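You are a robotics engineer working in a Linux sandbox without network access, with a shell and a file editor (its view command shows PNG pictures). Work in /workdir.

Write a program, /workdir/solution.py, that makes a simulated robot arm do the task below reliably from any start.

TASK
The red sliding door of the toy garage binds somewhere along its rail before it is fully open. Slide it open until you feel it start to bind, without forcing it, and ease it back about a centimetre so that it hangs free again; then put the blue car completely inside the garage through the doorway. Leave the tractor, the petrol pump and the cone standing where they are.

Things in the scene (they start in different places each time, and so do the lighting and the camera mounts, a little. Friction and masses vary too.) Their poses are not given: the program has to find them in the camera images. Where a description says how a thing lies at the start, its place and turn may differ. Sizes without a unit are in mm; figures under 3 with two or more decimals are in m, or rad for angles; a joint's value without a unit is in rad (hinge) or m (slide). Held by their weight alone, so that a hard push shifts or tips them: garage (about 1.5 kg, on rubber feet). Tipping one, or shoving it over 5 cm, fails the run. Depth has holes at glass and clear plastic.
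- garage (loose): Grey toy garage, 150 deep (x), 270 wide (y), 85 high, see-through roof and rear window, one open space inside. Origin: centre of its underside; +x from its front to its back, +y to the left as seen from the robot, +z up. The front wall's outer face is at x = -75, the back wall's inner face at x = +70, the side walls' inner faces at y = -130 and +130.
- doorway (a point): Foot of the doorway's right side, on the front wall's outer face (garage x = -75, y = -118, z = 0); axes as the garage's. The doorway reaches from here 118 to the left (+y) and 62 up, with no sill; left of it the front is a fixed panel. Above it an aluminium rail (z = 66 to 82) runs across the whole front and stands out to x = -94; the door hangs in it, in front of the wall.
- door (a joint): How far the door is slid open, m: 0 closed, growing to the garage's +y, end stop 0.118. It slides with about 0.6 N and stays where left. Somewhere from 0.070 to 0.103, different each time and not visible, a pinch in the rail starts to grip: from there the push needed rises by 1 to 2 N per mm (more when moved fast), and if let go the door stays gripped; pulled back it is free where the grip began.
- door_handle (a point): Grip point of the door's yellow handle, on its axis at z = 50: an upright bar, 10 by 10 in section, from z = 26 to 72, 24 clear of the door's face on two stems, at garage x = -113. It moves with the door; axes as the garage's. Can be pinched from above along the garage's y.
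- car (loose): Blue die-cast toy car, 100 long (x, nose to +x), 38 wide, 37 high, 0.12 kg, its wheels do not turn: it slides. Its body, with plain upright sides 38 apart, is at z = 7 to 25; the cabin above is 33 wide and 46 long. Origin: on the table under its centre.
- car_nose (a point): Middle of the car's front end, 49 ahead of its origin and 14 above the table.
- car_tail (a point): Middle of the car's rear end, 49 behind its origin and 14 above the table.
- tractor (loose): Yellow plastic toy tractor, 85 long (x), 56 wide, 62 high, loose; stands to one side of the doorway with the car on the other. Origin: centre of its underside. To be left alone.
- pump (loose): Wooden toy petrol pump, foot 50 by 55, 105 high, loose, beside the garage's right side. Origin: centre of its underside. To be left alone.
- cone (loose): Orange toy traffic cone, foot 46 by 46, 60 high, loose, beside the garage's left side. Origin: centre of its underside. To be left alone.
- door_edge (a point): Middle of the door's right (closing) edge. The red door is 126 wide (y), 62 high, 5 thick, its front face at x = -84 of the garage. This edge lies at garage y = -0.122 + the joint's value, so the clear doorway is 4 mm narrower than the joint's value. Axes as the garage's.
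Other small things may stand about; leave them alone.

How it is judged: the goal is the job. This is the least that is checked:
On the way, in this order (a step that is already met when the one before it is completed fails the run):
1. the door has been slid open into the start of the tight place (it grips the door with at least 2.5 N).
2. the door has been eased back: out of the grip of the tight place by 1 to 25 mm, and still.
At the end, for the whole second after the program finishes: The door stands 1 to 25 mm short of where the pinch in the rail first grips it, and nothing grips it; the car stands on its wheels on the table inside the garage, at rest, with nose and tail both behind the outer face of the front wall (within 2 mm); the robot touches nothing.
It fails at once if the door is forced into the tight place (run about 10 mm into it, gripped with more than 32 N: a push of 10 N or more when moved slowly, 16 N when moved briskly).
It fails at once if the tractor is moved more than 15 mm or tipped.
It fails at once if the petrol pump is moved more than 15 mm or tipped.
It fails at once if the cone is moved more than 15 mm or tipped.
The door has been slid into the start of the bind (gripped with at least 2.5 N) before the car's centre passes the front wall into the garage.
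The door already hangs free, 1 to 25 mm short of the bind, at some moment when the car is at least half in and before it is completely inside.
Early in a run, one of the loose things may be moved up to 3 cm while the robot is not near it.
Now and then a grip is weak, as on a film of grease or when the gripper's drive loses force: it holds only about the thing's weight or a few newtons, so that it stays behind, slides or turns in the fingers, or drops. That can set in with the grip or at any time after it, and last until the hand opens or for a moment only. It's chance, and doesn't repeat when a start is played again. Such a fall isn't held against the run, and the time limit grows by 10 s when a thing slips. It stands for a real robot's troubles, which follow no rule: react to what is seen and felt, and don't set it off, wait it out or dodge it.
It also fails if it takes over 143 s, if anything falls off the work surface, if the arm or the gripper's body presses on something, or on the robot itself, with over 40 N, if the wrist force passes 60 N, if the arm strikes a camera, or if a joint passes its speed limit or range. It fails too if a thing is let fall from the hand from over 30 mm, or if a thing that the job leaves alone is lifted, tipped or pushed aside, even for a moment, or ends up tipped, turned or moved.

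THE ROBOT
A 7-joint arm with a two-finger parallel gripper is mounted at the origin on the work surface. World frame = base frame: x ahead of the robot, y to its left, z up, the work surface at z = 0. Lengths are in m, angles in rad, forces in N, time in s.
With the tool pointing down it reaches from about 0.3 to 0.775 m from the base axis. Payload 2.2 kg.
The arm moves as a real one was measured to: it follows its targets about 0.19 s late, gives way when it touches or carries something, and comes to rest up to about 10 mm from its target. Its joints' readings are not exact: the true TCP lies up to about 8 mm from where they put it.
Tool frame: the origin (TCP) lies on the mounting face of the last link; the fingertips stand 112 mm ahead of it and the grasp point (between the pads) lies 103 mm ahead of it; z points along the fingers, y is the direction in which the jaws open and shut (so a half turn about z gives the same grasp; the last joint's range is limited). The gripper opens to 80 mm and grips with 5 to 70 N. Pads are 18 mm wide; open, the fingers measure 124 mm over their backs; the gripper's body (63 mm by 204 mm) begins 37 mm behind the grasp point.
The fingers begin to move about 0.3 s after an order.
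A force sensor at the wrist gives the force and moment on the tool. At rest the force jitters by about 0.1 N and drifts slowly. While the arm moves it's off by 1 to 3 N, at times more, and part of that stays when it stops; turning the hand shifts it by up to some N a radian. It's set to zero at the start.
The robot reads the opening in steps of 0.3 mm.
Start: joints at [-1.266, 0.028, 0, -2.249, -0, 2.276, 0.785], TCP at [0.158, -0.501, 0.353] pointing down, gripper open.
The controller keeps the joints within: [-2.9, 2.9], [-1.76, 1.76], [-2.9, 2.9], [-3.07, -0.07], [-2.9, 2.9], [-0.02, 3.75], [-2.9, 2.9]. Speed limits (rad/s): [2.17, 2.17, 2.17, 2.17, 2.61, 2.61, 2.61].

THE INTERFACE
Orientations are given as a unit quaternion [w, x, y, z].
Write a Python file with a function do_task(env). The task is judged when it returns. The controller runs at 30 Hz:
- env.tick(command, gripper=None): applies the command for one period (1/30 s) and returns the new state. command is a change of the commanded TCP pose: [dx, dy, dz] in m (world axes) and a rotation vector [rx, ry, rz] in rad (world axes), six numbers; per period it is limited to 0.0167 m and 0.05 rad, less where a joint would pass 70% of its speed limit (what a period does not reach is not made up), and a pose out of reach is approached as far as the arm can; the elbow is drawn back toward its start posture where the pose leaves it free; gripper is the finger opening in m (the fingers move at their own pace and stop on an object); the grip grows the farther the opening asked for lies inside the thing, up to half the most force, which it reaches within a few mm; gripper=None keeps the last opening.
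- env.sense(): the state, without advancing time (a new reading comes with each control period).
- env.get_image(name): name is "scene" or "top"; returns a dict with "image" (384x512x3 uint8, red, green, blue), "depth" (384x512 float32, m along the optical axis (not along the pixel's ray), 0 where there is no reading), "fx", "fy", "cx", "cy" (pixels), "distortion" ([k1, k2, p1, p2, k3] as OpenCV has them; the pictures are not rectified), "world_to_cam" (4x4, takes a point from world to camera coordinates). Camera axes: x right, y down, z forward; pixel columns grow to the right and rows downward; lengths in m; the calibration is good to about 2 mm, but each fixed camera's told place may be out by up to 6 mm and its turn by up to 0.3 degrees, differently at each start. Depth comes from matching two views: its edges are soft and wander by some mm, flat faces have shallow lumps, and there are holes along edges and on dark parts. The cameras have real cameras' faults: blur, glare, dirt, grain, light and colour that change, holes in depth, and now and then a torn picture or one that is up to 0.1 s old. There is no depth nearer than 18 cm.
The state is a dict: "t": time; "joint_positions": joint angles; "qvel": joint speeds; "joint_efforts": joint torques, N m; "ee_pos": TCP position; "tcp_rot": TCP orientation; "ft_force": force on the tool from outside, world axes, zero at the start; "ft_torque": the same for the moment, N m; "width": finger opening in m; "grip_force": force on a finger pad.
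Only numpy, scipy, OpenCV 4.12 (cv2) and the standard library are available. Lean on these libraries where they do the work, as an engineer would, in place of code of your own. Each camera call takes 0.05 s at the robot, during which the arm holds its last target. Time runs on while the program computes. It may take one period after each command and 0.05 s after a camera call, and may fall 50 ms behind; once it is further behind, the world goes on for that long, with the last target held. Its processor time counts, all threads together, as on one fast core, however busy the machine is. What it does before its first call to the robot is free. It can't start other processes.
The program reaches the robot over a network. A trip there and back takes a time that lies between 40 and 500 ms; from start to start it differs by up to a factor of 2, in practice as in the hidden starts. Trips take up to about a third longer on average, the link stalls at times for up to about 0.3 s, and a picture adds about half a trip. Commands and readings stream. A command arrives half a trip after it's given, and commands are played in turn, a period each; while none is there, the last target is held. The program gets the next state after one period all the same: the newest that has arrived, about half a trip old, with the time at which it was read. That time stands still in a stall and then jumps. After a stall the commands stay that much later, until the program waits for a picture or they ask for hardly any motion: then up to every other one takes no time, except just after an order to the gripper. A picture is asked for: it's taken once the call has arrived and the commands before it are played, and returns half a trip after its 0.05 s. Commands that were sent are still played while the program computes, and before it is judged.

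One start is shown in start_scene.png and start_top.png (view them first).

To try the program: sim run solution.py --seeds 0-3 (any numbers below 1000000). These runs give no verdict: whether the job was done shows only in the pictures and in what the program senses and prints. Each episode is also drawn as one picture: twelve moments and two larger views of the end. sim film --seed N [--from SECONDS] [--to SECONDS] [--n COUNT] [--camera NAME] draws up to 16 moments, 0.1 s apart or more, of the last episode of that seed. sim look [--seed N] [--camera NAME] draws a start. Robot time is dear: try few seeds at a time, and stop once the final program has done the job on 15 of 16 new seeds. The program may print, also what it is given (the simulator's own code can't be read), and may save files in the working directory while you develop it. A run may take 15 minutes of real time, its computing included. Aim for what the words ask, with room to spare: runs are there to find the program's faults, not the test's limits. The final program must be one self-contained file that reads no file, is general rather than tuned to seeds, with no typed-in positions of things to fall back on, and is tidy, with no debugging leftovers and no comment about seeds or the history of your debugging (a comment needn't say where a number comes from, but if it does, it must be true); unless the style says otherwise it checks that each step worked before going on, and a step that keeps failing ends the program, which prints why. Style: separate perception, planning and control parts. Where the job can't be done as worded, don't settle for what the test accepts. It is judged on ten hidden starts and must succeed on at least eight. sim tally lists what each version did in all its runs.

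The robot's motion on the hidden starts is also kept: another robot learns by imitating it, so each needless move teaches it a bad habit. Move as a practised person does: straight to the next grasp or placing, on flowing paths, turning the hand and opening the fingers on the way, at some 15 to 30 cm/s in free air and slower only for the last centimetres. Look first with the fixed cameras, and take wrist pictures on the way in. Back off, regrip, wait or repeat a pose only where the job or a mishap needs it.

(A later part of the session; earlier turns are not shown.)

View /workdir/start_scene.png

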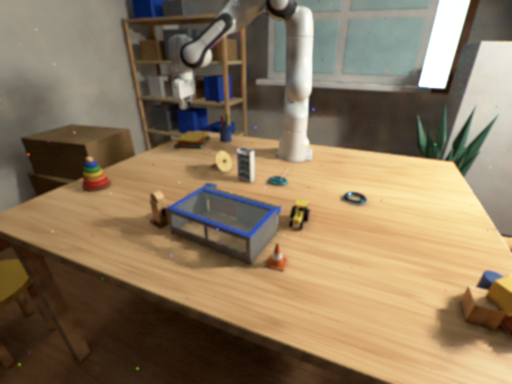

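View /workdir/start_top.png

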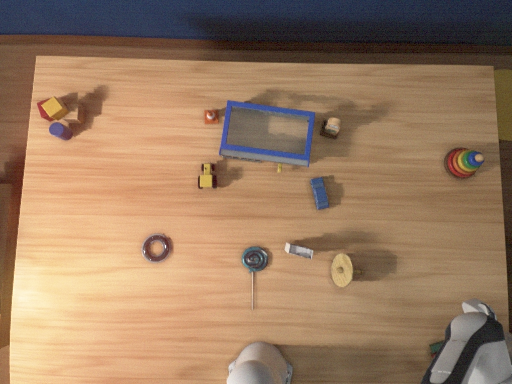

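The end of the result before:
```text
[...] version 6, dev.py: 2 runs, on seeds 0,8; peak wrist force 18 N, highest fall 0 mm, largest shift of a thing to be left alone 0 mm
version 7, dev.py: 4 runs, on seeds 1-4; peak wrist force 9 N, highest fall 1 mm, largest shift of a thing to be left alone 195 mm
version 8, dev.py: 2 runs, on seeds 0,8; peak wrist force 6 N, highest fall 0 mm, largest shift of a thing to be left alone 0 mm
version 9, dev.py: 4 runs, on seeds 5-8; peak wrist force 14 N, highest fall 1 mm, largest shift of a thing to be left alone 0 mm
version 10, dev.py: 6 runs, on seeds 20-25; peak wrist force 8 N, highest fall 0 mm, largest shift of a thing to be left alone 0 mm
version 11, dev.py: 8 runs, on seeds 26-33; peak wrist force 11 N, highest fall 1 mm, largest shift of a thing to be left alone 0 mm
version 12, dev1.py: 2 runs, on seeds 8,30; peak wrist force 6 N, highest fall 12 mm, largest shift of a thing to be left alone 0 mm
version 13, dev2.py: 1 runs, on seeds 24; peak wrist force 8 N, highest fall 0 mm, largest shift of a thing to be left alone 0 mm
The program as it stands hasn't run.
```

```bash
cd /workdir && sed -n 302,570p solution.py
```

```bash
cd /workdir && sed -n 570,828p solution.py
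```

```text
def find_things(picture, garage, car, known):
    """Points on top of the things to be left alone; known ones are kept where now hidden."""
    points = picture.cloud[(picture.height > 0.012) & (picture.hidden == 0)]
    local = garage.to_local(points)
    keep = np.hypot(local[:, 0] + 0.15, local[:, 1]) < 0.4
    keep &= beyond_box(local - [-0.009, 0, 0], (0.094, ROOF_HALF[1] + 0.024)) > 0
    keep &= beyond_box(local - [HANDLE_X, 0, 0], (0.018, 0.075)) > 0
    keep &= beyond_box(car.to_local(points), CAR_HALF) > 0.012
    if len(known):
        known = known[picture.sample(picture.hidden, known[None])[0] > 0.5]
    return np.vstack([known, points[keep]])


def sight_upright_hand(picture, hand):
    """Where the hand is seen less where it is believed to be, from the disc on the wrist."""
    cap = hand.to_world(CAP)
    near = np.linalg.norm(picture.cloud - cap, axis=-1) < 0.025
    if near.sum() < 30:
        return None
    rise = np.median(hand.to_local(picture.cloud[near])[:, 2]) - CAP[2]
    centre = cap + hand.rot.apply([0, 0, rise])
    step = 1 * MM
    points = grid(0.06, 0.06, step) + centre
    grey = picture.sample(picture.colour.mean(-1), points)
    on_wrist = picture.sample(~(picture.height < centre[2] - 0.05), points) > 0.5
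    dark, light = np.percentile(grey[on_wrist], [20, 90])
    evidence = np.where(on_wrist, np.clip(1 - 2 * (grey - dark) / (light - dark + 1), -1, 1), -1)
    found, _, agreement = match_outline(evidence, step, lambda p: np.hypot(p[..., 0], p[..., 1]) - CAP_RADIUS,
                                        0.044, [0.0])
    if agreement < 0.8:
        return None
    return (centre + np.r_[found.xy, 0] - cap) * (1, 1, 0.5)    # depth on so small a face is lumpy


def sight_tilted_hand(picture, hand):
    """The same for a hand laid over, from its outline and the depth of its broad face."""
    eye = picture.camera.place
    step = 1.5 * MM
    middle = hand.to_world(np.array([FACE_X, 0, 0.05]))

    def flatten(points):
        return (eye + (points - eye) * ((eye[2] - middle[2]) / (eye[2] - points[:, 2:])) - middle)[:, :2]

    outlines = [ConvexHull(flatten(hand.to_world(part))).equations for part in (SHUT_FINGERS, HAND_BODY)]

    def outline(points):
        return np.min([(points[..., :2] @ e[:, :2].T + e[:, 2]).max(-1) for e in outlines], axis=0)

    x, y, z = hand.to_local(picture.cloud.reshape(-1, 3)).T.reshape(3, *picture.height.shape)
    on_hand = (np.abs(x) < 0.04) & (z < 0.125) & (picture.height > hand.tip[2] - 0.02)
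    vote = np.where(on_hand, 1, -1) * ~((x > 0.04) & (picture.height > middle[2] + 0.05)) * ~(z < 0.015)
    vote = np.where(picture.height < hand.tip[2] - 0.02, -1, vote)
    evidence = picture.sample(vote, grid(0.13, 0.13, step) + middle)
    found, share, agreement = match_outline(evidence, step, outline, 0.125, [0.0])
    face = on_hand & (np.abs(y) < 0.08) & (np.abs(z - 0.046) < 0.012)
    if share < 0.3 or agreement < 0.7 or abs(found.yaw) > 0.06 or face.sum() < 60:
        return None
    across = np.r_[found.xy, 0]
    normal, ray = hand.rot.apply([1, 0, 0]), middle - eye
    deeper = ray * (np.median(x[face]) - FACE_X - normal @ across) / (normal @ ray)
    return across + deeper - hand.rot.apply([0, 0, OUTLINE_SWELL])


# ============================================================================ planning

FAST, BRISK, SLOW = 0.28, 0.12, 0.04
EASE_BACK = 0.009
HOVER_Z = 0.105                 # the tip clears handle, rail and tractor
HANDLE_TIP_Z = 0.051
CABIN_TIP_Z = CAR_BODY_TOP + 0.002
GRASP_X = -0.003                # on the car, from its centre
CARRY_LIFT = 0.024
SET_DOWN_X = -0.142             # car's centre; the hand's body stays behind the handle


def hand_rotation(tilt, yaw, roll):
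    """From pointing down, jaws along y: tilt the fingers to +x, roll about x, yaw about z."""
    return Rotation.from_euler("ZXY", np.stack([yaw, roll, -np.asarray(tilt)], -1)) * Rotation.from_euler("x", np.pi)


def hand_pose(frame, tip, tilt=0.0, yaw=0.0, roll=0.0):
    """A pose given in the frame of a thing."""
    return Pose(frame.to_world(tip), frame.rot * hand_rotation(tilt, yaw, roll))


def handle_pose(garage, door):
    return hand_pose(garage, [HANDLE_X - 0.002, HANDLE_Y + door, HANDLE_TIP_Z])


def cabin_pose(garage, car):
    """The car is held by its cabin, which keeps the hand's body above the tractor."""
    local = car.relative_to(garage)
    tip = local.to_world([GRASP_X, 0, CABIN_TIP_Z])
    return hand_pose(garage, tip, yaw=local.yaw)


def lane_y(door):
    """The line the car goes in on: mid doorway, but no nearer to the handle than need be."""
    return min((JAMB_Y + DOOR_EDGE_Y + door) / 2, JAMB_Y + CAR_HALF[1] + 0.011)


def plan_carry(garage, door, grasp):
    """Legs that take the car, low over the table and round the handle, to the doorway.

    The fingers are above the height of the car's roof whenever they travel sideways, so
    that they cannot roll it over should it slip from them.
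    """
    x, y, z = garage.to_local(grasp.tip)
    lane, high, end = lane_y(door), z + CARRY_LIFT, SET_DOWN_X + GRASP_X
    behind_handle = HANDLE_X - CAR_HALF[0] - 0.027
    if y > lane + 0.02:
        across = [(behind_handle, min(y, HANDLE_Y + door + 0.05)), (behind_handle, min(y, HANDLE_Y + door - 0.04))]
    else:
        across = [(min(x, end - 0.01), (y + lane) / 2)]
    return [(grasp.shifted((CARRY_LIFT - 0.005) * UP), 0.07), (grasp.shifted(CARRY_LIFT * UP), 0.02),
            *[(hand_pose(garage, [*place, high]), 0.17) for place in across],
            (hand_pose(garage, [end - 0.006, lane + np.clip(y - lane, -0.018, 0.018), high]), 0.15),
            (hand_pose(garage, [end, lane, high]), 0.055), (hand_pose(garage, [end, lane, high - 0.005]), 0.025),
            (hand_pose(garage, [end, lane, z + 0.004]), 0.04), (hand_pose(garage, [end, lane, z]), 0.015)]


def box_edges(low, high, step=6):
    """Points along the edges of a box given in mm."""
    axes = [np.linspace(a, b, 2 + int((b - a) / step)) for a, b in zip(low, high)]
    points = np.stack(np.meshgrid(*axes), -1).reshape(-1, 3)
    return MM * points[(np.isclose(points, low) | np.isclose(points, high)).sum(1) >= 2]


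def garage_edges(door):
    """Rail, jamb and door with its handle, in the garage's frame."""
    fixed = [box_edges((-94, -137, 66), (-90, 30, 82)), box_edges((-75, -135, 0), (-70, -118, 66))]
    sliding = [box_edges((-84, -122, 2), (-79, -60, 64)), box_edges((-118, -64, 26), (-108, -54, 72)),
               box_edges((-108, -62, 30), (-84, -56, 68))]
    return np.vstack(fixed + [np.vstack(sliding) + [0, door, 0]])


def quadrant_planes(part):
    planes = np.unique(ConvexHull(part).equations.round(6), axis=0)
    return planes[(planes[:, :2] >= 0).all(1)].astype(np.float32)


HAND_PLANES = [quadrant_planes(part) for part in (SHUT_FINGERS, HAND_BODY, WRIST_KNOB)]


def clearance(rots, tips, points):
    """For each of several hand poses, a lower bound of its distance from the points."""
    local = ((points[None] - tips[:, None]) @ rots + TIP).astype(np.float32)
    z = local[..., 2]
    folded = np.dstack([np.abs(local[..., :2]), z, np.ones_like(z)])
    fingers, body, knob = [(planes @ folded.transpose(0, 2, 1)).max(1) for planes in HAND_PLANES]
    knob = np.maximum(knob, -local[..., 1])
    wrist = np.max([np.hypot(local[..., 0], local[..., 1]) - WRIST_RADIUS, z - WRIST_SPAN[1], WRIST_SPAN[0] - z], 0)
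    return np.min([fingers, body, knob, wrist], 0).min(1, initial=0.1)


@dataclass
class PushStyle:
    """Limits and aims for a push; each row is tilt, yaw, roll (degrees), side offset, height (mm)."""
    run_up: float               # gap behind the tail where the push begins
    end_x: float
    preferred: tuple
    low: tuple
    high: tuple
    guesses: tuple              # pairs of first and last rows to start the search from
    laid_over: bool


UPRIGHT = PushStyle(run_up=0.014, end_x=-0.103, laid_over=False,
                    preferred=(8, 0, 0, 0, 11), low=(0, -5, -20, -6, 9), high=(18, 22, 5, 8, 14),
                    guesses=(((10, 0, 0, 0, 11), (11, 0, 0, 0, 11)), ((7, 1, -8, 2, 12), (16, 7, -8, 2, 12))))
LAID_OVER = PushStyle(run_up=0.009, end_x=-0.063, laid_over=True,
                      preferred=(54, 3, 3, 0, 7), low=(42, -3, -16, -6, 5), high=(66, 35, 14, 21, 12),
                      guesses=(((54, 14, 4, 11, 7), (56, 14, 4, 11, 7)), ((43, 22, -10, 11, 9), (48, 14, -4, 9, 7))))


def least_lean(tilt, reach):
    """How far (as a sine) laid-over fingers must point left of the arm's plane to keep joint 5 in range."""
    return np.minimum(0.17 + 0.007 * (tilt - 48) - 0.35 * (reach - 0.5), 0.24)


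@dataclass
class Push:
    poses: list
    end_x: float                # where it leaves the car's tail
    thing_gap: float            # least distance from the things to be left alone
    garage_gap: float


def plan_push(garage, door, things, car, style, give=0.010):
    """A push on the car's tail, along the garage's x and through the car's centre, that keeps the hand clear.

    The hand's attitude is optimised at three knots; the push stops short of the style's end
    only as far as the clearances call for, and by no more than give.
    """
    car = car.relative_to(garage)
    tail = car.to_world([-CAR_HALF[0], 0, 0])
    aim = np.clip(car.xy[1] - tail[1], -0.008, 0.008) / MM
    things = garage.to_local(things)
    things = things[(things[:, 0] < -0.05) & (np.abs(things[:, 1] - tail[1]) < 0.17)]
    things = things[(things[:, 0] > -0.28) | (things[:, 2] > 0.04)]
    things = np.unique(np.round(things / (7 * MM, 7 * MM, 2 * MM)), axis=0) * (7 * MM, 7 * MM, 2 * MM)
    things = things[np.r_[(np.diff(things[:, :2], axis=0) != 0).any(1), True][:len(things)]]
    things = np.vstack([things, things[::2] * (1, 1, 0.5)])
    edges = garage_edges(door)
    start_x, end_x = min(tail[0], UPRIGHT.end_x) - style.run_up, style.end_x
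    stations = np.linspace(0, 1, max(5, int((end_x - start_x) / 0.012)))
    knots = [0, max(0.5, 1 - 0.045 / (end_x - start_x)), 1]
    blend = np.array([np.interp(stations, knots, unit) for unit in np.eye(3)]).T
    preferred = np.array(style.preferred, float)
    left = garage.rot.inv().apply(np.cross(UP, garage.to_world([FRONT_X, tail[1], 0])))
    reach = np.linalg.norm(left)

    def layout(p):
        tilt, yaw, roll, side, height = (blend @ p[:-1].reshape(3, 5)).T
        rots = hand_rotation(*np.radians([tilt, yaw, roll])).as_matrix()
        corners = rots @ (TIP_CORNERS - TIP).T
        front = start_x + stations * (end_x - MM * p[-1] - start_x)
        return rots, np.c_[front - corners[:, 0].max(1), tail[1] + MM * side, MM * height - corners[:, 2].min(1)]

    def costs(p):
        rots, tips = layout(p)
        values = p[:-1].reshape(3, 5)
        table = (rots[:, 2] @ (HAND_BODY - TIP).T).min(1) + tips[:, 2]
        contact_z = (tips[:, 2] + rots[:, 2] @ (LEADING_CORNER - TIP)) / MM
        lean = least_lean(blend @ values[:, 0], reach + tips[:, 0] - FRONT_X) - rots[:, :, 2] @ left / reach
        off_centre = values[:, 3] - 13 * np.tanh(values[:, 1] / 8) - aim     # a yawed tip touches with its corner
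        return np.r_[1.4 * np.maximum(0, 13 - clearance(rots, tips, things) / MM),
                     1.0 * np.maximum(0, 7 - clearance(rots, tips, edges) / MM),
                     1.0 * np.maximum(0, 8 - table / MM),
                     0.6 * np.maximum(0, contact_z - 21),
                     0.6 * np.maximum(0, np.maximum.accumulate(contact_z) - contact_z),  # the pads do not slide down
                     60 * np.maximum(0, lean) * style.laid_over,
                     ((values - preferred) * (0.05, 0.08, 0.05, 0.02, 0.15)).ravel(),
                     (np.diff(values, axis=0) * (0.08, 0.1, 0.08, 0.3, 0.08)).ravel(),
                     (0.33 if style.laid_over else 0.15) * off_centre, 0.45 * p[-1]]

    def slopes(p):
        return (np.array([costs(p + nudge) for nudge in 0.2 * np.eye(len(p))]) - costs(p)).T / 0.2

    bounds = np.r_[np.tile(style.low, 3), 0], np.r_[np.tile(style.high, 3), give / MM]
    best = min((least_squares(costs, np.r_[np.linspace(*guess, 3).ravel(), give / MM / 2], slopes, bounds,
                              max_nfev=22, ftol=0.003) for guess in style.guesses), key=lambda fit: fit.cost).x
    rots, tips = layout(best)
    poses = [Pose(garage.to_world(t), garage.rot * Rotation.from_matrix(r)) for r, t in zip(rots, tips)]
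    return Push(poses, end_x - MM * best[-1], clearance(rots, tips, things).min(), clearance(rots, tips, edges).min())


def plan_retreat(push, reached, inward):
    """Legs back along a push, rising gently, then up and out of the camera's way."""
    backed = [(reached.tip - pose.tip) @ inward for pose in push.poses]
    way = [pose.shifted(0.15 * gone * UP) for pose, gone in zip(push.poses, backed) if gone > 3 * MM][::-1] or [reached]
    return [*[(pose, 0.05) for pose in way], (way[-1].shifted(0.04 * UP), BRISK),
            (way[-1].shifted(-0.025 * inward).at_height(HOVER_Z), BRISK)]


def plan_swing(garage, tip):
    """Poses above the tip's place that lead from an upright hand to one laid over, in the camera's view.

    Tilting straight forward would run joint 6 into its limit. Swinging the fingers round
    by the left rolls the forearm over instead.
    """
    bearing = np.arctan2(tip[1], tip[0]) - garage.yaw
    x, y, _ = garage.to_local(tip)
    steps = (((-3, 0, 10), HOVER_Z), ((5, 0, 26), HOVER_Z), ((27, 5, 29), HOVER_Z), ((44, 14, 17), HOVER_Z),
             ((54, 19, 2), 0.085))
    return [hand_pose(garage, [x, y, z], *np.radians(attitude) + (0, bearing, 0)) for attitude, z in steps]


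def trajectory(start, legs, turn_rate, smoothing):
```

```text
def trajectory(start, legs, turn_rate, smoothing):
    """One pose per period through (pose, speed) legs, with corners and speed changes rounded."""
    poses, times = [start], [0.0]
    for pose, speed in legs:
        turn = (pose.rot * poses[-1].rot.inv()).magnitude()
        times.append(times[-1] + max(np.linalg.norm(pose.tip - poses[-1].tip) / speed, turn / turn_rate, 1e-3))
        poses.append(pose)
    window = hann(round(smoothing / PERIOD) + 2)[1:-1, None]
    clock = np.clip(PERIOD * np.arange(1 - len(window), times[-1] / PERIOD + len(window)), 0, times[-1])
    tips = np.array([np.interp(clock, times, axis) for axis in np.array([p.tip for p in poses]).T]).T
    turns = (Slerp(times, Rotation.concatenate([p.rot for p in poses]))(clock) * start.rot.inv()).as_rotvec()
    smooth = convolve(np.c_[tips, turns], window / window.sum(), mode="valid")
    return [Pose(row[:3], Rotation.from_rotvec(row[3:]) * start.rot) for row in smooth[1:]]


# ============================================================================= control

# Modified Denavit-Hartenberg rows (a, d, alpha) of the arm.
LINKS = [(0, 0.333, 0), (0, 0, -np.pi / 2), (0, 0.316, np.pi / 2), (0.0825, 0, np.pi / 2),
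         (-0.0825, 0.384, -np.pi / 2), (0, 0, np.pi / 2), (0.088, 0, np.pi / 2)]
FLANGE = 0.107
# How far friction leaves each joint behind its target, and how much later than the others it follows.
JOINT_DRAG = np.array([0.0038, 0.0125, 0.003, 0.008, 0.014, 0.014, 0.014])
JOINT_LAG = np.array([0.0, 0.065, 0.01, 0.075, 0.03, 0.095, 0.04])


def tip_jacobian(joints):
    frame, frames = np.eye(4), []
    for (a, d, alpha), angle in zip(LINKS, joints):
        ca, sa, c, s = np.cos(alpha), np.sin(alpha), np.cos(angle), np.sin(angle)
        frame = frame @ [[c, -s, 0, a], [s * ca, c * ca, -sa, -d * sa], [s * sa, c * sa, ca, d * ca], [0, 0, 0, 1]]
        frames.append(frame)
    axes, origins = np.array(frames)[:, :3, 2], np.array(frames)[:, :3, 3]
    tip = origins[-1] + (FLANGE + TIP[2]) * axes[-1]
    return np.c_[np.cross(axes, tip - origins), axes].T


class Lead:
    """Leads each joint's target by its drag and its lag, so that the tip stays on its path."""

    def __init__(self, joints):
        self._joints = np.array(joints, float)
        self._direction = np.zeros(7)
        self._speed = np.zeros(7)

    def __call__(self, change, measured):
        """The pose offset to add, given this period's change of target."""
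        jacobian = tip_jacobian(self._joints)
        inverse = np.linalg.pinv(jacobian)
        free = np.eye(7) - inverse @ jacobian
        turn = inverse @ change - 0.03 * free[:, 2] * self._joints[2]       # the robot centres its elbow
        self._joints += turn + 0.01 * (measured - self._joints)
        self._direction = np.clip(self._direction + np.clip(turn / 0.0015, -0.3, 0.3), -1, 1)
        self._speed += 0.5 * (np.clip(turn / PERIOD, -1, 1) - self._speed)
        return jacobian @ (JOINT_DRAG * self._direction + JOINT_LAG * self._speed)


class Arm:
    """Streams tip poses to the robot and trims away what it lacks of them.

    Poses are in the top camera's world; offset is what the robot's readings lack of that.
    """

    def __init__(self, env):
        self.env = env
        self.state = env.sense()
        self.offset = -UPRIGHT_SAG * UP
        self._adopt_pose()
        self._forces = deque([self.state["ft_force"]], maxlen=4)
        self._opening = None

    @property
    def pose(self):
        rot = Rotation.from_quat(np.roll(self.state["tcp_rot"], -1))
        return Pose(self.state["ee_pos"] + rot.apply(TIP) + self.offset, rot)

    @property
    def force(self):
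        return np.mean(self._forces, axis=0)

    @property
    def width(self):
        return self.state["width"]

    @property
    def rolled_over(self):
        return self.state["joint_positions"][4] > np.pi / 2

    def correct(self, error):
        """Take into account that the hand is seen this far from where it was believed to be."""
        self.offset = self.offset + error
        self.target = self.target.shifted(error)
        self._recent = deque((pose.shifted(error) for pose in self._recent), self._recent.maxlen)

    def start_afresh(self):
        """If orders were lost at a joint's limit, carry on from where the resting hand is."""
        error = self.target.minus(self.pose)
        if np.linalg.norm(error[:3]) > 0.012 or np.linalg.norm(error[3:]) > 0.06:
            self._adopt_pose()

    def _adopt_pose(self):
        self.target = self.pose
        self._aim = self._sent = self.pose.shifted(-self.offset)
        self._trim = np.zeros(6)
        self._lead = Lead(self.state["joint_positions"])
        self._recent = deque([self.target] * 28, maxlen=28)

    def grip(self, opening):
        self._opening = opening

    def step(self, pose, trim=True):
        self.target = pose
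        self._recent.append(pose)
        if trim:
            self._update_trim()
        aim = pose.shifted(-self.offset).moved(self._trim)
        goal = aim.moved(self._lead(aim.minus(self._aim), self.state["joint_positions"]))
        shift = goal.to_world(np.zeros(3)) - self._sent.to_world(np.zeros(3))
        self.state = self.env.tick(np.r_[shift, goal.minus(self._sent)[3:]], self._opening)
        self._aim, self._sent = aim, goal
        self._forces.append(self.state["ft_force"])

    def _update_trim(self):
        """Integrate the distance to the nearest target that is old enough to have been reached."""
        pushing = self.width < 2 * MM and self.state["grip_force"] > 0.1
        if pushing or np.abs(self.state["qvel"]).max() > 0.3:
            return
        past, now = list(self._recent)[:-9], self.pose
        turns = (Rotation.concatenate([p.rot for p in past]) * now.rot.inv()).as_rotvec()
        errors = np.c_[[p.tip - now.tip for p in past], turns]
        error = errors[np.argmin(np.linalg.norm(errors * (1, 1, 1, 0.1, 0.1, 0.1), axis=1))]
        limit = np.repeat([0.015, 0.1], 3)
        self._trim = np.clip(self._trim + 0.025 * error, -limit, limit)

    def move(self, legs, stop=None, trim=True, turn_rate=0.8, smoothing=0.45):
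        """Follow (pose, speed) legs. Returns False if stop() cut the move short."""
        for pose in trajectory(self.target, legs, turn_rate, smoothing):
            self.step(pose, trim)
            if stop is not None and stop():
                return False
        return True

    def wait(self, seconds, until=None, trim=True):
        """Hold the target until a condition is met. Returns False if the time ran out first."""
        for _ in range(round(seconds / PERIOD)):
            if until is not None and until():
                return True
            self.step(self.target, trim)
        return False

    def near_target(self, tolerance):
        return np.linalg.norm(self.pose.tip - self.target.tip) < tolerance

    def come_to_rest(self, stop=lambda: False):
        """Hold the target until the readings, which come late, show the hand at rest."""
        self.wait(0.3, stop, trim=False)
        recent = deque(maxlen=5)

        def at_rest():
            recent.append((self.state["t"], *self.pose.tip))
            elapsed, *moved = np.ptp(recent, axis=0)
            return stop() or (elapsed > 3 * PERIOD and max(moved) < 0.7 * MM)

        self.wait(1.2, at_rest, trim=False)

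    def give_way(self):
        """Bring the target back to where the hand is."""
        self.move([(self.pose, BRISK)], trim=False, smoothing=0.1)

    def reach(self, legs, limit=7.0, tolerance=None, each_period=lambda: None, **pace):
        """Move, and arrive if a tolerance is given; on meeting something, take the pressure off and fail."""
        before = self.force

        def bumped():
            each_period()
            return np.linalg.norm((self.force - before) * (1, 1, 0.7)) > limit

        if self.move(legs, bumped, **pace) and tolerance is not None:
            self.wait(1.5, lambda: bumped() or self.near_target(tolerance))
        if bumped():
            self.give_way()
            raise Failure("the hand met something")

    def shove(self, poses, along):
        """Push slowly through the poses and on to the last one, or until something firm is met."""
        before = self.force

        def bumped():
            change = self.force - before
            sliding = 0.6 * max(change[2], 0)       # pressing down on the thing adds to its friction
            return np.linalg.norm(change[:2]) - sliding > 4 or abs(change[2]) > 10

        if self.move([(pose, 0.028) for pose in poses], bumped, turn_rate=0.2):
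            self.come_to_rest(bumped)
            short = min((poses[-1].tip - self.pose.tip) @ along, 6 * MM)
            if short > 2 * MM and not bumped():
                self.move([(self.target.shifted(short * along), 0.015)], bumped, trim=False, smoothing=0.2)
                self.wait(0.2, bumped, trim=False)
        if bumped():
            self.give_way()

    def pinch(self, least, most):
        """Shut the fingers; fail unless they stop on something of the expected width."""
        self.grip(0.0)
        widths = deque(maxlen=3)

        def stopped():
            widths.append(self.width)
            return self.width < least or (len(widths) == 3 and np.ptp(widths) < MM / 2 and self.width < most)

        self.wait(0.5)
        self.wait(2.0, stopped, trim=False)
        if not least < self.width < most:
            raise Failure(f"the fingers shut to {self.width / MM:.0f} mm")

    def carry(self, legs, least):
        """Follow the legs and set the held thing down. Returns False as soon as it is lost."""
        def lost():
            return self.width < least

        if self.move(legs, lost, smoothing=0.4):
            carrying = self.force[2]
            self.wait(1.2, lambda: lost() or self.near_target(2 * MM) or self.force[2] > carrying + 3)
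        return not lost()

    def await_release(self, held):
        if not self.wait(2.5, lambda: self.width > held + 0.003, trim=False):
            raise Failure("the fingers do not open")

    def picture(self):
        """A frame of the top camera, with the state brought up to the same moment."""
        frame = self.env.get_image("top")
        self.state = self.env.sense()
        return frame


class DoorSlide:
    """Moves the door by the handle that the arm holds."""

    FEEL_SPEED = 0.009
    BIND_FORCE = 2.2            # above the push that the free door needs
    BACKLASH = 0.002            # the arm stops this much short when it turns back

    def __init__(self, arm, garage):
        self.arm = arm
        self.garage = garage
        self.along = garage.rot.apply([0, 1, 0])
        self.grasp = arm.target

    @property
    def opening(self):
        return self.garage.to_local(self.arm.pose.tip)[1] - HANDLE_Y

    @property
    def play(self):
        """How far the handle can lag the hand, should the fingers have given way."""
        return max(self.arm.width - HANDLE_WIDTH, 0) / 2

    def pose_at(self, opening):
```

```bash
cd /workdir && ls -lat --time-style=full-iso . data | head -150; sim --help; sim tally --help
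```

```text
data:
total 397760
-rw-r--r-- 1 agent agent 14135146 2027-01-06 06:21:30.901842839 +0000 r_216490808.pkl
drwxr-xr-x 2 agent agent     4096 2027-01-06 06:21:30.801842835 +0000 .
-rw-r--r-- 1 agent agent  9782726 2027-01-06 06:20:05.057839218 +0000 r_216404974.pkl
-rw-r--r-- 1 agent agent 11344080 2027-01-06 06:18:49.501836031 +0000 r_216329411.pkl
drwxr-xr-x 4 agent agent     4096 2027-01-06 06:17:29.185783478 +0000 ..
-rw-r--r-- 1 agent agent  8237318 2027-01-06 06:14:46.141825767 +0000 r_216086076.pkl
-rw-r--r-- 1 agent agent  7975404 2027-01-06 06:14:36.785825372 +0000 r_216076734.pkl
-rw-r--r-- 1 agent agent  9565408 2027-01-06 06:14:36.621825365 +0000 r_216076554.pkl
-rw-r--r-- 1 agent agent  8124292 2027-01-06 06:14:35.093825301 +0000 r_216075034.pkl
-rw-r--r-- 1 agent agent  9595251 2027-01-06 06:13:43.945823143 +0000 r_216023873.pkl
-rw-r--r-- 1 agent agent  8063842 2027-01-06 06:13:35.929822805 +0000 r_216015874.pkl
-rw-r--r-- 1 agent agent  8014651 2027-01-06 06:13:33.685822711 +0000 r_216013622.pkl
-rw-r--r-- 1 agent agent  7991158 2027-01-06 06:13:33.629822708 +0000 r_216013561.pkl
-rw-r--r-- 1 agent agent  7978675 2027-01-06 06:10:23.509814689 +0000 r_215823455.pkl
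-rw-r--r-- 1 agent agent  8118692 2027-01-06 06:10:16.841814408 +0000 r_215816788.pkl
-rw-r--r-- 1 agent agent 11155885 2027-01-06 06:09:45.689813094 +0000 r_215785609.pkl
-rw-r--r-- 1 agent agent 11293566 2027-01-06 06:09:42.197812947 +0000 r_215782105.pkl
-rw-r--r-- 1 agent agent  9692199 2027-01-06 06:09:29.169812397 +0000 r_215769080.pkl
-rw-r--r-- 1 agent agent  8097667 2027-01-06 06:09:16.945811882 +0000 r_215756889.pkl
-rw-r--r-- 1 agent agent 10276890 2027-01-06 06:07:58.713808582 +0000 side.pkl
-rw-r--r-- 1 agent agent 13622805 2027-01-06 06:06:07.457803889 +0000 r_215567396.pkl
-rw-r--r-- 1 agent agent  8083962 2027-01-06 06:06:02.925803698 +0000 r_215562864.pkl
-rw-r--r-- 1 agent agent  9389187 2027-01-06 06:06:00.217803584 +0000 r_215560151.pkl
-rw-r--r-- 1 agent agent 10276890 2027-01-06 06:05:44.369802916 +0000 r_215544343.pkl
-rw-r--r-- 1 agent agent 16095029 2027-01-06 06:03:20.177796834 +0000 r_215400125.pkl
-rw-r--r-- 1 agent agent  8065240 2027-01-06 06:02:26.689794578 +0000 r_215346651.pkl
-rw-r--r-- 1 agent agent  6839132 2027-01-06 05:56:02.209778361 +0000 r_214962154.pkl
-rw-r--r-- 1 agent agent  8249602 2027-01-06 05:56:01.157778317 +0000 r_214961083.pkl
-rw-r--r-- 1 agent agent  6818776 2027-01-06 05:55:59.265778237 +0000 r_214959205.pkl
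-rw-r--r-- 1 agent agent  3097451 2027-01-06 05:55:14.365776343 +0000 r_214914354.pkl
-rw-r--r-- 1 agent agent  4943947 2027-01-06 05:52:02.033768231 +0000 r_214722007.pkl
-rw-r--r-- 1 agent agent  6547205 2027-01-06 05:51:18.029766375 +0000 r_214677991.pkl
-rw-r--r-- 1 agent agent  4130157 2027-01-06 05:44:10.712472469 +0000 h_1799214250712.pkl
-rw-r--r-- 1 agent agent  4130157 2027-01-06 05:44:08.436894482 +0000 h_1799214248436.pkl
-rw-r--r-- 1 agent agent  4130157 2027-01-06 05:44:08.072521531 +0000 h_1799214248072.pkl
-rw-r--r-- 1 agent agent  4130157 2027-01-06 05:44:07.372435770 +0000 h_1799214247372.pkl
-rw-r--r-- 1 agent agent  4130157 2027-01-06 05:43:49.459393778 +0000 h_1799214229459.pkl
-rw-r--r-- 1 agent agent  4130157 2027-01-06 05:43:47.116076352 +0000 h_1799214227115.pkl
-rw-r--r-- 1 agent agent  4130157 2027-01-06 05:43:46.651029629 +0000 h_1799214226650.pkl
-rw-r--r-- 1 agent agent  4130157 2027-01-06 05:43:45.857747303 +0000 h_1799214225854.pkl
-rw-r--r-- 1 agent agent 11564637 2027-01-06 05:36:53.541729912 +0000 exp2.pkl
-rw-r--r-- 1 agent agent  8500477 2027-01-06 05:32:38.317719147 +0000 exp1.pkl
-rw-r--r-- 1 agent agent  6884067 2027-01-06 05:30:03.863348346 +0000 g_1799213403863.pkl
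-rw-r--r-- 1 agent agent  6884067 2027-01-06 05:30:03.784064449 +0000 g_1799213403783.pkl
-rw-r--r-- 1 agent agent  6884067 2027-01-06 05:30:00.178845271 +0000 g_1799213400178.pkl
-rw-r--r-- 1 agent agent  6884067 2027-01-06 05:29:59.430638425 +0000 g_1799213399430.pkl
-rw-r--r-- 1 agent agent  6884067 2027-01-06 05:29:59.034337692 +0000 g_1799213399034.pkl
-rw-r--r-- 1 agent agent  6884067 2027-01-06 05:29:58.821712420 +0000 g_1799213398820.pkl
-rw-r--r-- 1 agent agent  6884067 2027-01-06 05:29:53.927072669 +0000 g_1799213393926.pkl
-rw-r--r-- 1 agent agent  6884067 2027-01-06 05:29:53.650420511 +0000 g_1799213393650.pkl
-rw-r--r-- 1 agent agent  6884067 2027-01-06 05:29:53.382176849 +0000 g_1799213393381.pkl
-rw-r--r-- 1 agent agent  6884067 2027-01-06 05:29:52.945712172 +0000 g_1799213392943.pkl
-rw-r--r-- 1 agent agent  6884067 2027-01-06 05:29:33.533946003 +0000 g_1799213373533.pkl
-rw-r--r-- 1 agent agent  6884067 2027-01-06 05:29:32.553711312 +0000 g_1799213372548.pkl

.:
total 8076
-rw-r--r--  1 agent agent    4373 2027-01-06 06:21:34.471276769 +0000 out.txt
drwxr-xr-x  2 agent agent    4096 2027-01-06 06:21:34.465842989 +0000 pics
drwxr-xr-x  2 agent agent    4096 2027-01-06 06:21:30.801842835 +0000 data
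-rw-r--r--  1 agent agent   52272 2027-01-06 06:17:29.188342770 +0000 dev2.py
drwxr-xr-x  4 agent agent    4096 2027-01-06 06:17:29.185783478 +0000 .
-rw-r--r--  1 agent agent   52352 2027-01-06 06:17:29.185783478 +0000 dev1.py
-rw-r--r--  1 agent agent     244 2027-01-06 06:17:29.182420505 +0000 f2.txt
-rw-r--r--  1 agent agent     324 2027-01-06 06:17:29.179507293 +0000 f1.txt
-rw-r--r--  1 agent agent    1018 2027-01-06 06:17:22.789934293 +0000 tp.py
-rw-r--r--  1 agent agent   50236 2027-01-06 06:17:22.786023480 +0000 solution.py
-rw-r--r--  1 agent agent    1116 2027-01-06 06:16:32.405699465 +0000 tq2.py
-rw-r--r--  1 agent agent     825 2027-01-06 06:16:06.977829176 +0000 st.py
-rw-r--r--  1 agent agent   88046 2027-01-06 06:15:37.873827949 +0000 v.png
-rw-r--r--  1 agent agent     442 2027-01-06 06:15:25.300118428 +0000 th.py
-rw-r--r--  1 agent agent     624 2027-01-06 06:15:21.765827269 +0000 who.py
-rw-r--r--  1 agent agent   51441 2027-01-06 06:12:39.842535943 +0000 dev.py
-rw-r--r--  1 agent agent     235 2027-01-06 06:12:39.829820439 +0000 go.sh
-rw-r--r--  1 agent agent 1025321 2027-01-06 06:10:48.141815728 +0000 v3.png
-rw-r--r--  1 agent agent  508949 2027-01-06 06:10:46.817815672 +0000 v2.png
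-rw-r--r--  1 agent agent    1358 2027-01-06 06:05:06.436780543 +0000 ana.py
-rw-r--r--  1 agent agent    2508 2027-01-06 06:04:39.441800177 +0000 fit4.py
-rw-r--r--  1 agent agent     666 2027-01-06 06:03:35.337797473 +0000 lastpic.py
-rw-r--r--  1 agent agent    1792 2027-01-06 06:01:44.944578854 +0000 wrap.txt
-rw-r--r--  1 agent agent     793 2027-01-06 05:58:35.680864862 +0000 ov.py
-rw-r--r--  1 agent agent    1685 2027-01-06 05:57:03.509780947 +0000 fit3.py
-rw-r--r--  1 agent agent     307 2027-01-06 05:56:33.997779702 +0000 d.py
-rw-r--r--  1 agent agent    1567 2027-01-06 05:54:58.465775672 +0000 cal.txt
-rw-r--r--  1 agent agent    1959 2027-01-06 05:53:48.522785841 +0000 fit2.py
-rw-r--r--  1 agent agent    1353 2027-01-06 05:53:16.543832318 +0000 fit.py
-rw-r--r--  1 agent agent    1805 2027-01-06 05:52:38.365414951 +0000 pl.py
-rw-r--r--  1 agent agent    2035 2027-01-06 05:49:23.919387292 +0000 tq.py
-rw-r--r--  1 agent agent     350 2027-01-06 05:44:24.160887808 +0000 v7.py
-rw-r--r--  1 agent agent     649 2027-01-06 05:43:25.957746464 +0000 exp3.py
-rw-r--r--  1 agent agent     410 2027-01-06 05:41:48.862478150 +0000 ctl2.py
-rw-r--r--  1 agent agent     994 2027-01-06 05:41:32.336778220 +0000 ctl.py
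-rw-r--r--  1 agent agent    2288 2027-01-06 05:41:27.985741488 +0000 v6.py
-rw-r--r--  1 agent agent    3173 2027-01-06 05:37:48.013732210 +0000 geo.py
-rw-r--r--  1 agent agent     407 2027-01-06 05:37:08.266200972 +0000 v5.py
-rw-r--r--  1 agent agent    1420 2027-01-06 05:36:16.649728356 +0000 exp2.py
-rw-r--r--  1 agent agent    1570 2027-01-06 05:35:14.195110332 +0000 kin.py
-rw-r--r--  1 agent agent     316 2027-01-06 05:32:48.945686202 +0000 v4.py
-rw-r--r--  1 agent agent    1155 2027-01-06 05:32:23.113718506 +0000 exp1.py
-rw-r--r--  1 agent agent    1429 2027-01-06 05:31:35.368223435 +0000 viz3.py
-rw-r--r--  1 agent agent    1428 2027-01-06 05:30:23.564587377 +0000 viz2.py
-rw-r--r--  1 agent agent 2735655 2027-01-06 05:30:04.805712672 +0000 v_s.png
-rw-r--r--  1 agent agent 2961627 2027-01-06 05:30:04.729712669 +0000 v_t.png
-rw-r--r--  1 agent agent     471 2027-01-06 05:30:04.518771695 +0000 viz.py
-rw-r--r--  1 agent agent     344 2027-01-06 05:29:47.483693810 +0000 grab.py
drwxr-xr-x 23 root  root     4096 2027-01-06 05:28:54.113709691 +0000 ..
-rw-r--r--  1 agent agent  239660 1970-01-01 00:00:00.000000000 +0000 start_scene.png
-rw-r--r--  1 agent agent  315102 1970-01-01 00:00:00.000000000 +0000 start_top.png
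usage: sim [-h] {run,look,film,tally} ...

positional arguments:
  {run,look,film,tally}

options:
  -h, --help            show this help message and exit
usage: sim tally [-h] [program]

positional arguments:
  program

options:
  -h, --help  show this help message and exit
```

```bash
cd /workdir && ls -la --time-style=full-iso pics | cut -c30-; cat ana.py lastpic.py; cat out.txt
```

```text

096 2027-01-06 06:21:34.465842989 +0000 .
096 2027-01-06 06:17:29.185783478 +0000 ..
132 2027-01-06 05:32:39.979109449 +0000 film_13_5.png
097 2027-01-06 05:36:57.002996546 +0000 film_14_4.png
270 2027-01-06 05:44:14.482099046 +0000 film_22_12.png
198 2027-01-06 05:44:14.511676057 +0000 film_22_13.png
926 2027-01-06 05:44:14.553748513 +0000 film_22_14.png
183 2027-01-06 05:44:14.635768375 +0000 film_22_15.png
294 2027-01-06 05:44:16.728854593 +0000 film_22_16.png
588 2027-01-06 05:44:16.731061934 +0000 film_22_17.png
834 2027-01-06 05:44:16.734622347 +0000 film_22_18.png
042 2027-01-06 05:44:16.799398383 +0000 film_22_19.png
919 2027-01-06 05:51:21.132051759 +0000 film_23_0.png
886 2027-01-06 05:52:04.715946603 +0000 film_24_8.png
398 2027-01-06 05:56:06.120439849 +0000 film_28_1.png
725 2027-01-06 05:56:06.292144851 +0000 film_28_2.png
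352 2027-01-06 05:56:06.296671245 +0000 film_28_3.png
722 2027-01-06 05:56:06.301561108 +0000 film_28_4.png
870 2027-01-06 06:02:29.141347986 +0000 film_29_0.png
233 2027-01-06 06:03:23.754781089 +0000 film_30_8.png
249 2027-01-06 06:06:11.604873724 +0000 film_34_5.png
290 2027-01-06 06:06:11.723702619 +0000 film_34_6.png
716 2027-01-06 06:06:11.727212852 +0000 film_34_7.png
362 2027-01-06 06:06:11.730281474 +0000 film_34_8.png
213 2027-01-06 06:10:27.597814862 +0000 film_40_20.png
359 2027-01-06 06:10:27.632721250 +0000 film_40_21.png
247 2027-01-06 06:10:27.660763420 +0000 film_40_22.png
445 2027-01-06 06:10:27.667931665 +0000 film_40_23.png
177 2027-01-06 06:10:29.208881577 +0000 film_40_24.png
602 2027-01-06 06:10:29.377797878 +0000 film_40_25.png
929 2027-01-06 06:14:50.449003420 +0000 film_48_26.png
131 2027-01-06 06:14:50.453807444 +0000 film_48_27.png
682 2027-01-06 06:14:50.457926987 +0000 film_48_28.png
412 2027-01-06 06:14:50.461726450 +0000 film_48_29.png
750 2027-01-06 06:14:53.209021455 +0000 film_48_30.png
948 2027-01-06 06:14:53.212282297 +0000 film_48_31.png
283 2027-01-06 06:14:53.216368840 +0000 film_48_32.png
449 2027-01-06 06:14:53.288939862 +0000 film_48_33.png
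950 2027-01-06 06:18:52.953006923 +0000 film_49_8.png
843 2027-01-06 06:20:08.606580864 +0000 film_50_30.png
412 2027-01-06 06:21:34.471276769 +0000 film_51_24.png
467 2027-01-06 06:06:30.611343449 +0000 part_0_8.png
# true-path clearances (model hand on the measured, camera-corrected path) and things' displacement
import sys,pickle,glob,os
from solution import *
from pl import load
np.set_printoptions(precision=1,suppress=True,linewidth=200)
for f in sys.argv[1:]:
    L,D=load(f);S=L['steps'];g=Placement(*L['garage']);cam=TopCamera(L['pics'][0][0])
    def pic(k):
        fr,s,off,_=L['pics'][k];rot=Rotation.from_quat(np.roll(s['tcp_rot'],-1));return Picture(cam,fr,Pose(s['ee_pos']+rot.apply(TIP)+off,rot))
    p0=pic(0);g0=find_garage(p0);c0,_=find_car(p0,g0);th=find_things(p0,g0,c0,np.empty((0,3)))
    R=Rotation.from_quat([s['rot'] for s in S]).as_matrix();T=np.array([s['tip'] for s in S])
    c=np.concatenate([clearance(R[i:i+50],T[i:i+50],th) for i in range(0,len(S),50)])/MM
    i0=L['pics'][2][3]+45;e=g.to_world(garage_edges(L['door'][0]));cg=clearance(R[i0:],T[i0:],e)/MM
    zt=((R[:,2]@(np.vstack([TIP_CORNERS,HAND_BODY])-TIP).T).min(1)+T[:,2])/MM
    q=D['q'];F=np.linalg.norm(D['F']-np.median(D['F'],0),axis=1)
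    print(f[-13:],'T %.0f'%D['t'][-1],'things %.0f@%.1f'%(c.min(),D['t'][c.argmin()]),'garage %.0f@%.1f'%(cg.min(),D['t'][i0+cg.argmin()]),'table %.0f@%.1f'%(zt.min(),D['t'][zt.argmin()]),'q5max %.2f q7min %.2f q4min %.2f q3 %.2f'%(q[:,4].max(),q[:,6].min(),q[:,3].min(),abs(q[150:,2]).max()),'F %.1f@%.1f'%(F.max(),D['t'][F.argmax()]))
import pickle,sys
from solution import *
L=pickle.load(open(sys.argv[1],'rb'));R=[]
for k in sys.argv[2:]:
    fr,s,off,_=L['pics'][int(k)];cam=TopCamera(L['pics'][0][0])
    rot=Rotation.from_quat(np.roll(s['tcp_rot'],-1));h=Pose(s['ee_pos']+rot.apply(TIP)+off,rot);p=Picture(cam,fr,h)
    u,v=cam.project(h.tip).astype(int);z=p.height
    c=cv2.applyColorMap(np.clip(np.nan_to_num(z)*255/.25,0,255).astype('u1'),cv2.COLORMAP_TURBO);c[np.isnan(z)]=0
    R.append(np.vstack([cv2.resize(a[max(v-70,0):v+50,u-80:u+60],(630,540),interpolation=cv2.INTER_CUBIC) for a in(fr['image'][...,::-1],c)]));print(s['joint_positions'].round(2))
cv2.imwrite('v3.png',np.hstack(R))
seed 8: ran (66.24 s, 1.02 s of it while the program computed)
  peaks (forces smoothed over 0.04 s; joint_speed as a share of its limit): {'wrist_N': 5.67, 'joint_speed': 0.56}
  printed:
    t0.4 look gar [598.3  68.5] 6.4 off [ 0.   0.  -4.3] car [-162.2  158. ] -0.2 door 22.7 bind None q5 0.00
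    t4.6 look gar [598.8  68.6] 6.5 off [-4.1 -2.  -4.6] car [-163.7  158.6] -1.9 door 22.7 bind None q5 -0.14
    t15.0 look gar [597.4  71.9] 5.1 off [-4.1 -2.  -4.6] car [-166.3  151.3] -0.6 door 71.9 bind 83.0 q5 -0.03
    Trouble parking the car: the car slipped from the fingers.
    t25.5 look gar [596.9  72. ] 5.2 off [-4.1 -2.  -4.6] car [-173.2   81.9] 3.1 door 65.3 bind 83.0 q5 -0.12
       plan end -104 thing 13 gar 7 [[9, 4, -9], [18, 9, -6]] [-113.  -81.   14.]
    t44.5 look gar [597.  72.] 5.2 off [-0.1 -0.4 -3.5] car [-55.5 -74. ] 5.6 door 65.3 bind 83.0 q5 2.56
       plan end -73 thing 12 gar -1 [[44, 11, -6], [46, 11, -2]] [-80. -73.  14.]
    t54.5 look gar [597.   72.1] 5.2 off [-0.1 -0.4 -3.5] car [-26.8 -81.3] 4.8 door 65.3 bind 83.0 q5 2.75
       plan end -66 thing 10 gar -4 [[43, 18, -8], [48, 11, -4]] [-73. -78.  14.]
    t64.6 look gar [596.9  72.2] 5.2 off [-0.1 -0.4 -3.5] car [-20.6 -82.8] 6.2 door 65.3 bind 83.0 q5 2.55
    Done: the door binds at 83 mm and stands at 65 mm; the car is 3 mm behind the front wall's face.
    /workdir/data/r_216329411.pkl
seed 8 drawn, picture: /workdir/pics/film_49_8.png
1 run
seed 30: ran (59.11 s, 0.68 s of it while the program computed)
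  peaks (forces smoothed over 0.04 s; joint_speed as a share of its limit): {'wrist_N': 5.35, 'joint_speed': 0.59}
  printed:
    t0.5 look gar [575.1  80.4] 2.2 off [ 0.   0.  -4.3] car [-163.8  169.6] 3.4 door 20.3 bind None q5 -0.00
    t4.6 look gar [576.   80.7] 2.4 off [-8.4 -1.3 -3.7] car [-164.2  169.9] 3.0 door 20.3 bind None q5 -0.12
    t16.8 look gar [575.7  80.4] 2.2 off [-8.4 -1.3 -3.7] car [-164.4  169.7] 3.2 door 90.5 bind 100.2 q5 -0.03
    Trouble parking the car: the car slipped from the fingers.
    t27.8 look gar [575.1  80.5] 2.2 off [-8.4 -1.3 -3.7] car [-174.   102.8] 1.4 door 90.5 bind 100.2 q5 -0.14
       plan end -103 thing 13 gar 7 [[8, -2, -7], [13, -2, -8]] [-112.  -93.   16.]
    t47.0 look gar [575.1  80.6] 2.2 off [-4.9 -0.6 -1.7] car [-52. -80.] 0.1 door 90.5 bind 100.2 q5 2.55
       plan end -73 thing 11 gar 0 [[42, 18, -7], [42, 7, 0]] [-80. -72.  13.]
    t57.5 look gar [575.   80.6] 2.2 off [-4.9 -0.6 -1.7] car [-20.1 -87.4] 2.2 door 90.5 bind 100.2 q5 2.66
    Done: the door binds at 100 mm and stands at 90 mm; the car is 4 mm behind the front wall's face.
    /workdir/data/r_216404974.pkl
seed 30 drawn, picture: /workdir/pics/film_50_30.png
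1 run
seed 24: ran (69.23 s, 0.87 s of it while the program computed)
  peaks (forces smoothed over 0.04 s; joint_speed as a share of its limit): {'wrist_N': 7.92, 'joint_speed': 0.48}
  printed:
    t0.5 look gar [662. -24.] -0.0 off [ 0.   0.  -4.3] car [-150.9  161.2] 12.8 door 11.4 bind None q5 -0.00
    t4.4 look gar [662.6 -24. ] 0.2 off [-8.3  7.3 -6.1] car [-150.7  161.8] 12.4 door 11.4 bind None q5 -0.16
    t15.2 look gar [662.7 -22. ] -0.1 off [-8.3  7.3 -6.1] car [-151.6  159. ] 12.7 door 76.5 bind 89.1 q5 -0.02
    Trouble parking the car: the fingers shut to 27 mm.
    t23.8 look gar [662.8 -22. ] -0.1 off [-8.3  7.3 -6.1] car [-152.3  182.5] 15.0 door 76.5 bind 89.1 q5 -0.12
       plan end -105 thing 13 gar 7 [[8, 2, -6], [16, 8, -9]] [-114.  -84.   15.]
    t43.6 look gar [662.8 -22. ] -0.0 off [-2.9  8.9 -2.4] car [-56.3 -78.1] 2.6 door 76.5 bind 89.1 q5 2.51
       plan end -69 thing 11 gar -1 [[43, 23, -10], [49, 10, -4]] [-76. -72.  13.]
    t54.8 look gar [662.8 -22. ] -0.1 off [-2.9  8.9 -2.4] car [-18.7 -83.3] 4.9 door 76.5 bind 89.1 q5 2.27
    The door has been shifted; setting it again.
    t59.8 look gar [662.8 -22. ] -0.1 off [-6.6  6.6 -3.8] car [-18.7 -83.3] 4.9 door 87.6 bind 89.1 q5 0.13
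    t61.9 look gar [662.9 -22. ] -0.1 off [-8.2  9.2 -4.8] car [-18.8 -83.3] 4.9 door 87.6 bind 89.1 q5 0.07
    t66.5 look gar [662.9 -22. ] -0.0 off [-8.2  9.2 -4.8] car [-18.9 -83.3] 4.8 door 78.9 bind 89.1 q5 0.03
    Done: the door binds at 89 mm and stands at 79 mm; the car is 5 mm behind the front wall's face.
    /workdir/data/r_216490808.pkl
seed 24 drawn, picture: /workdir/pics/film_51_24.png
1 run
```

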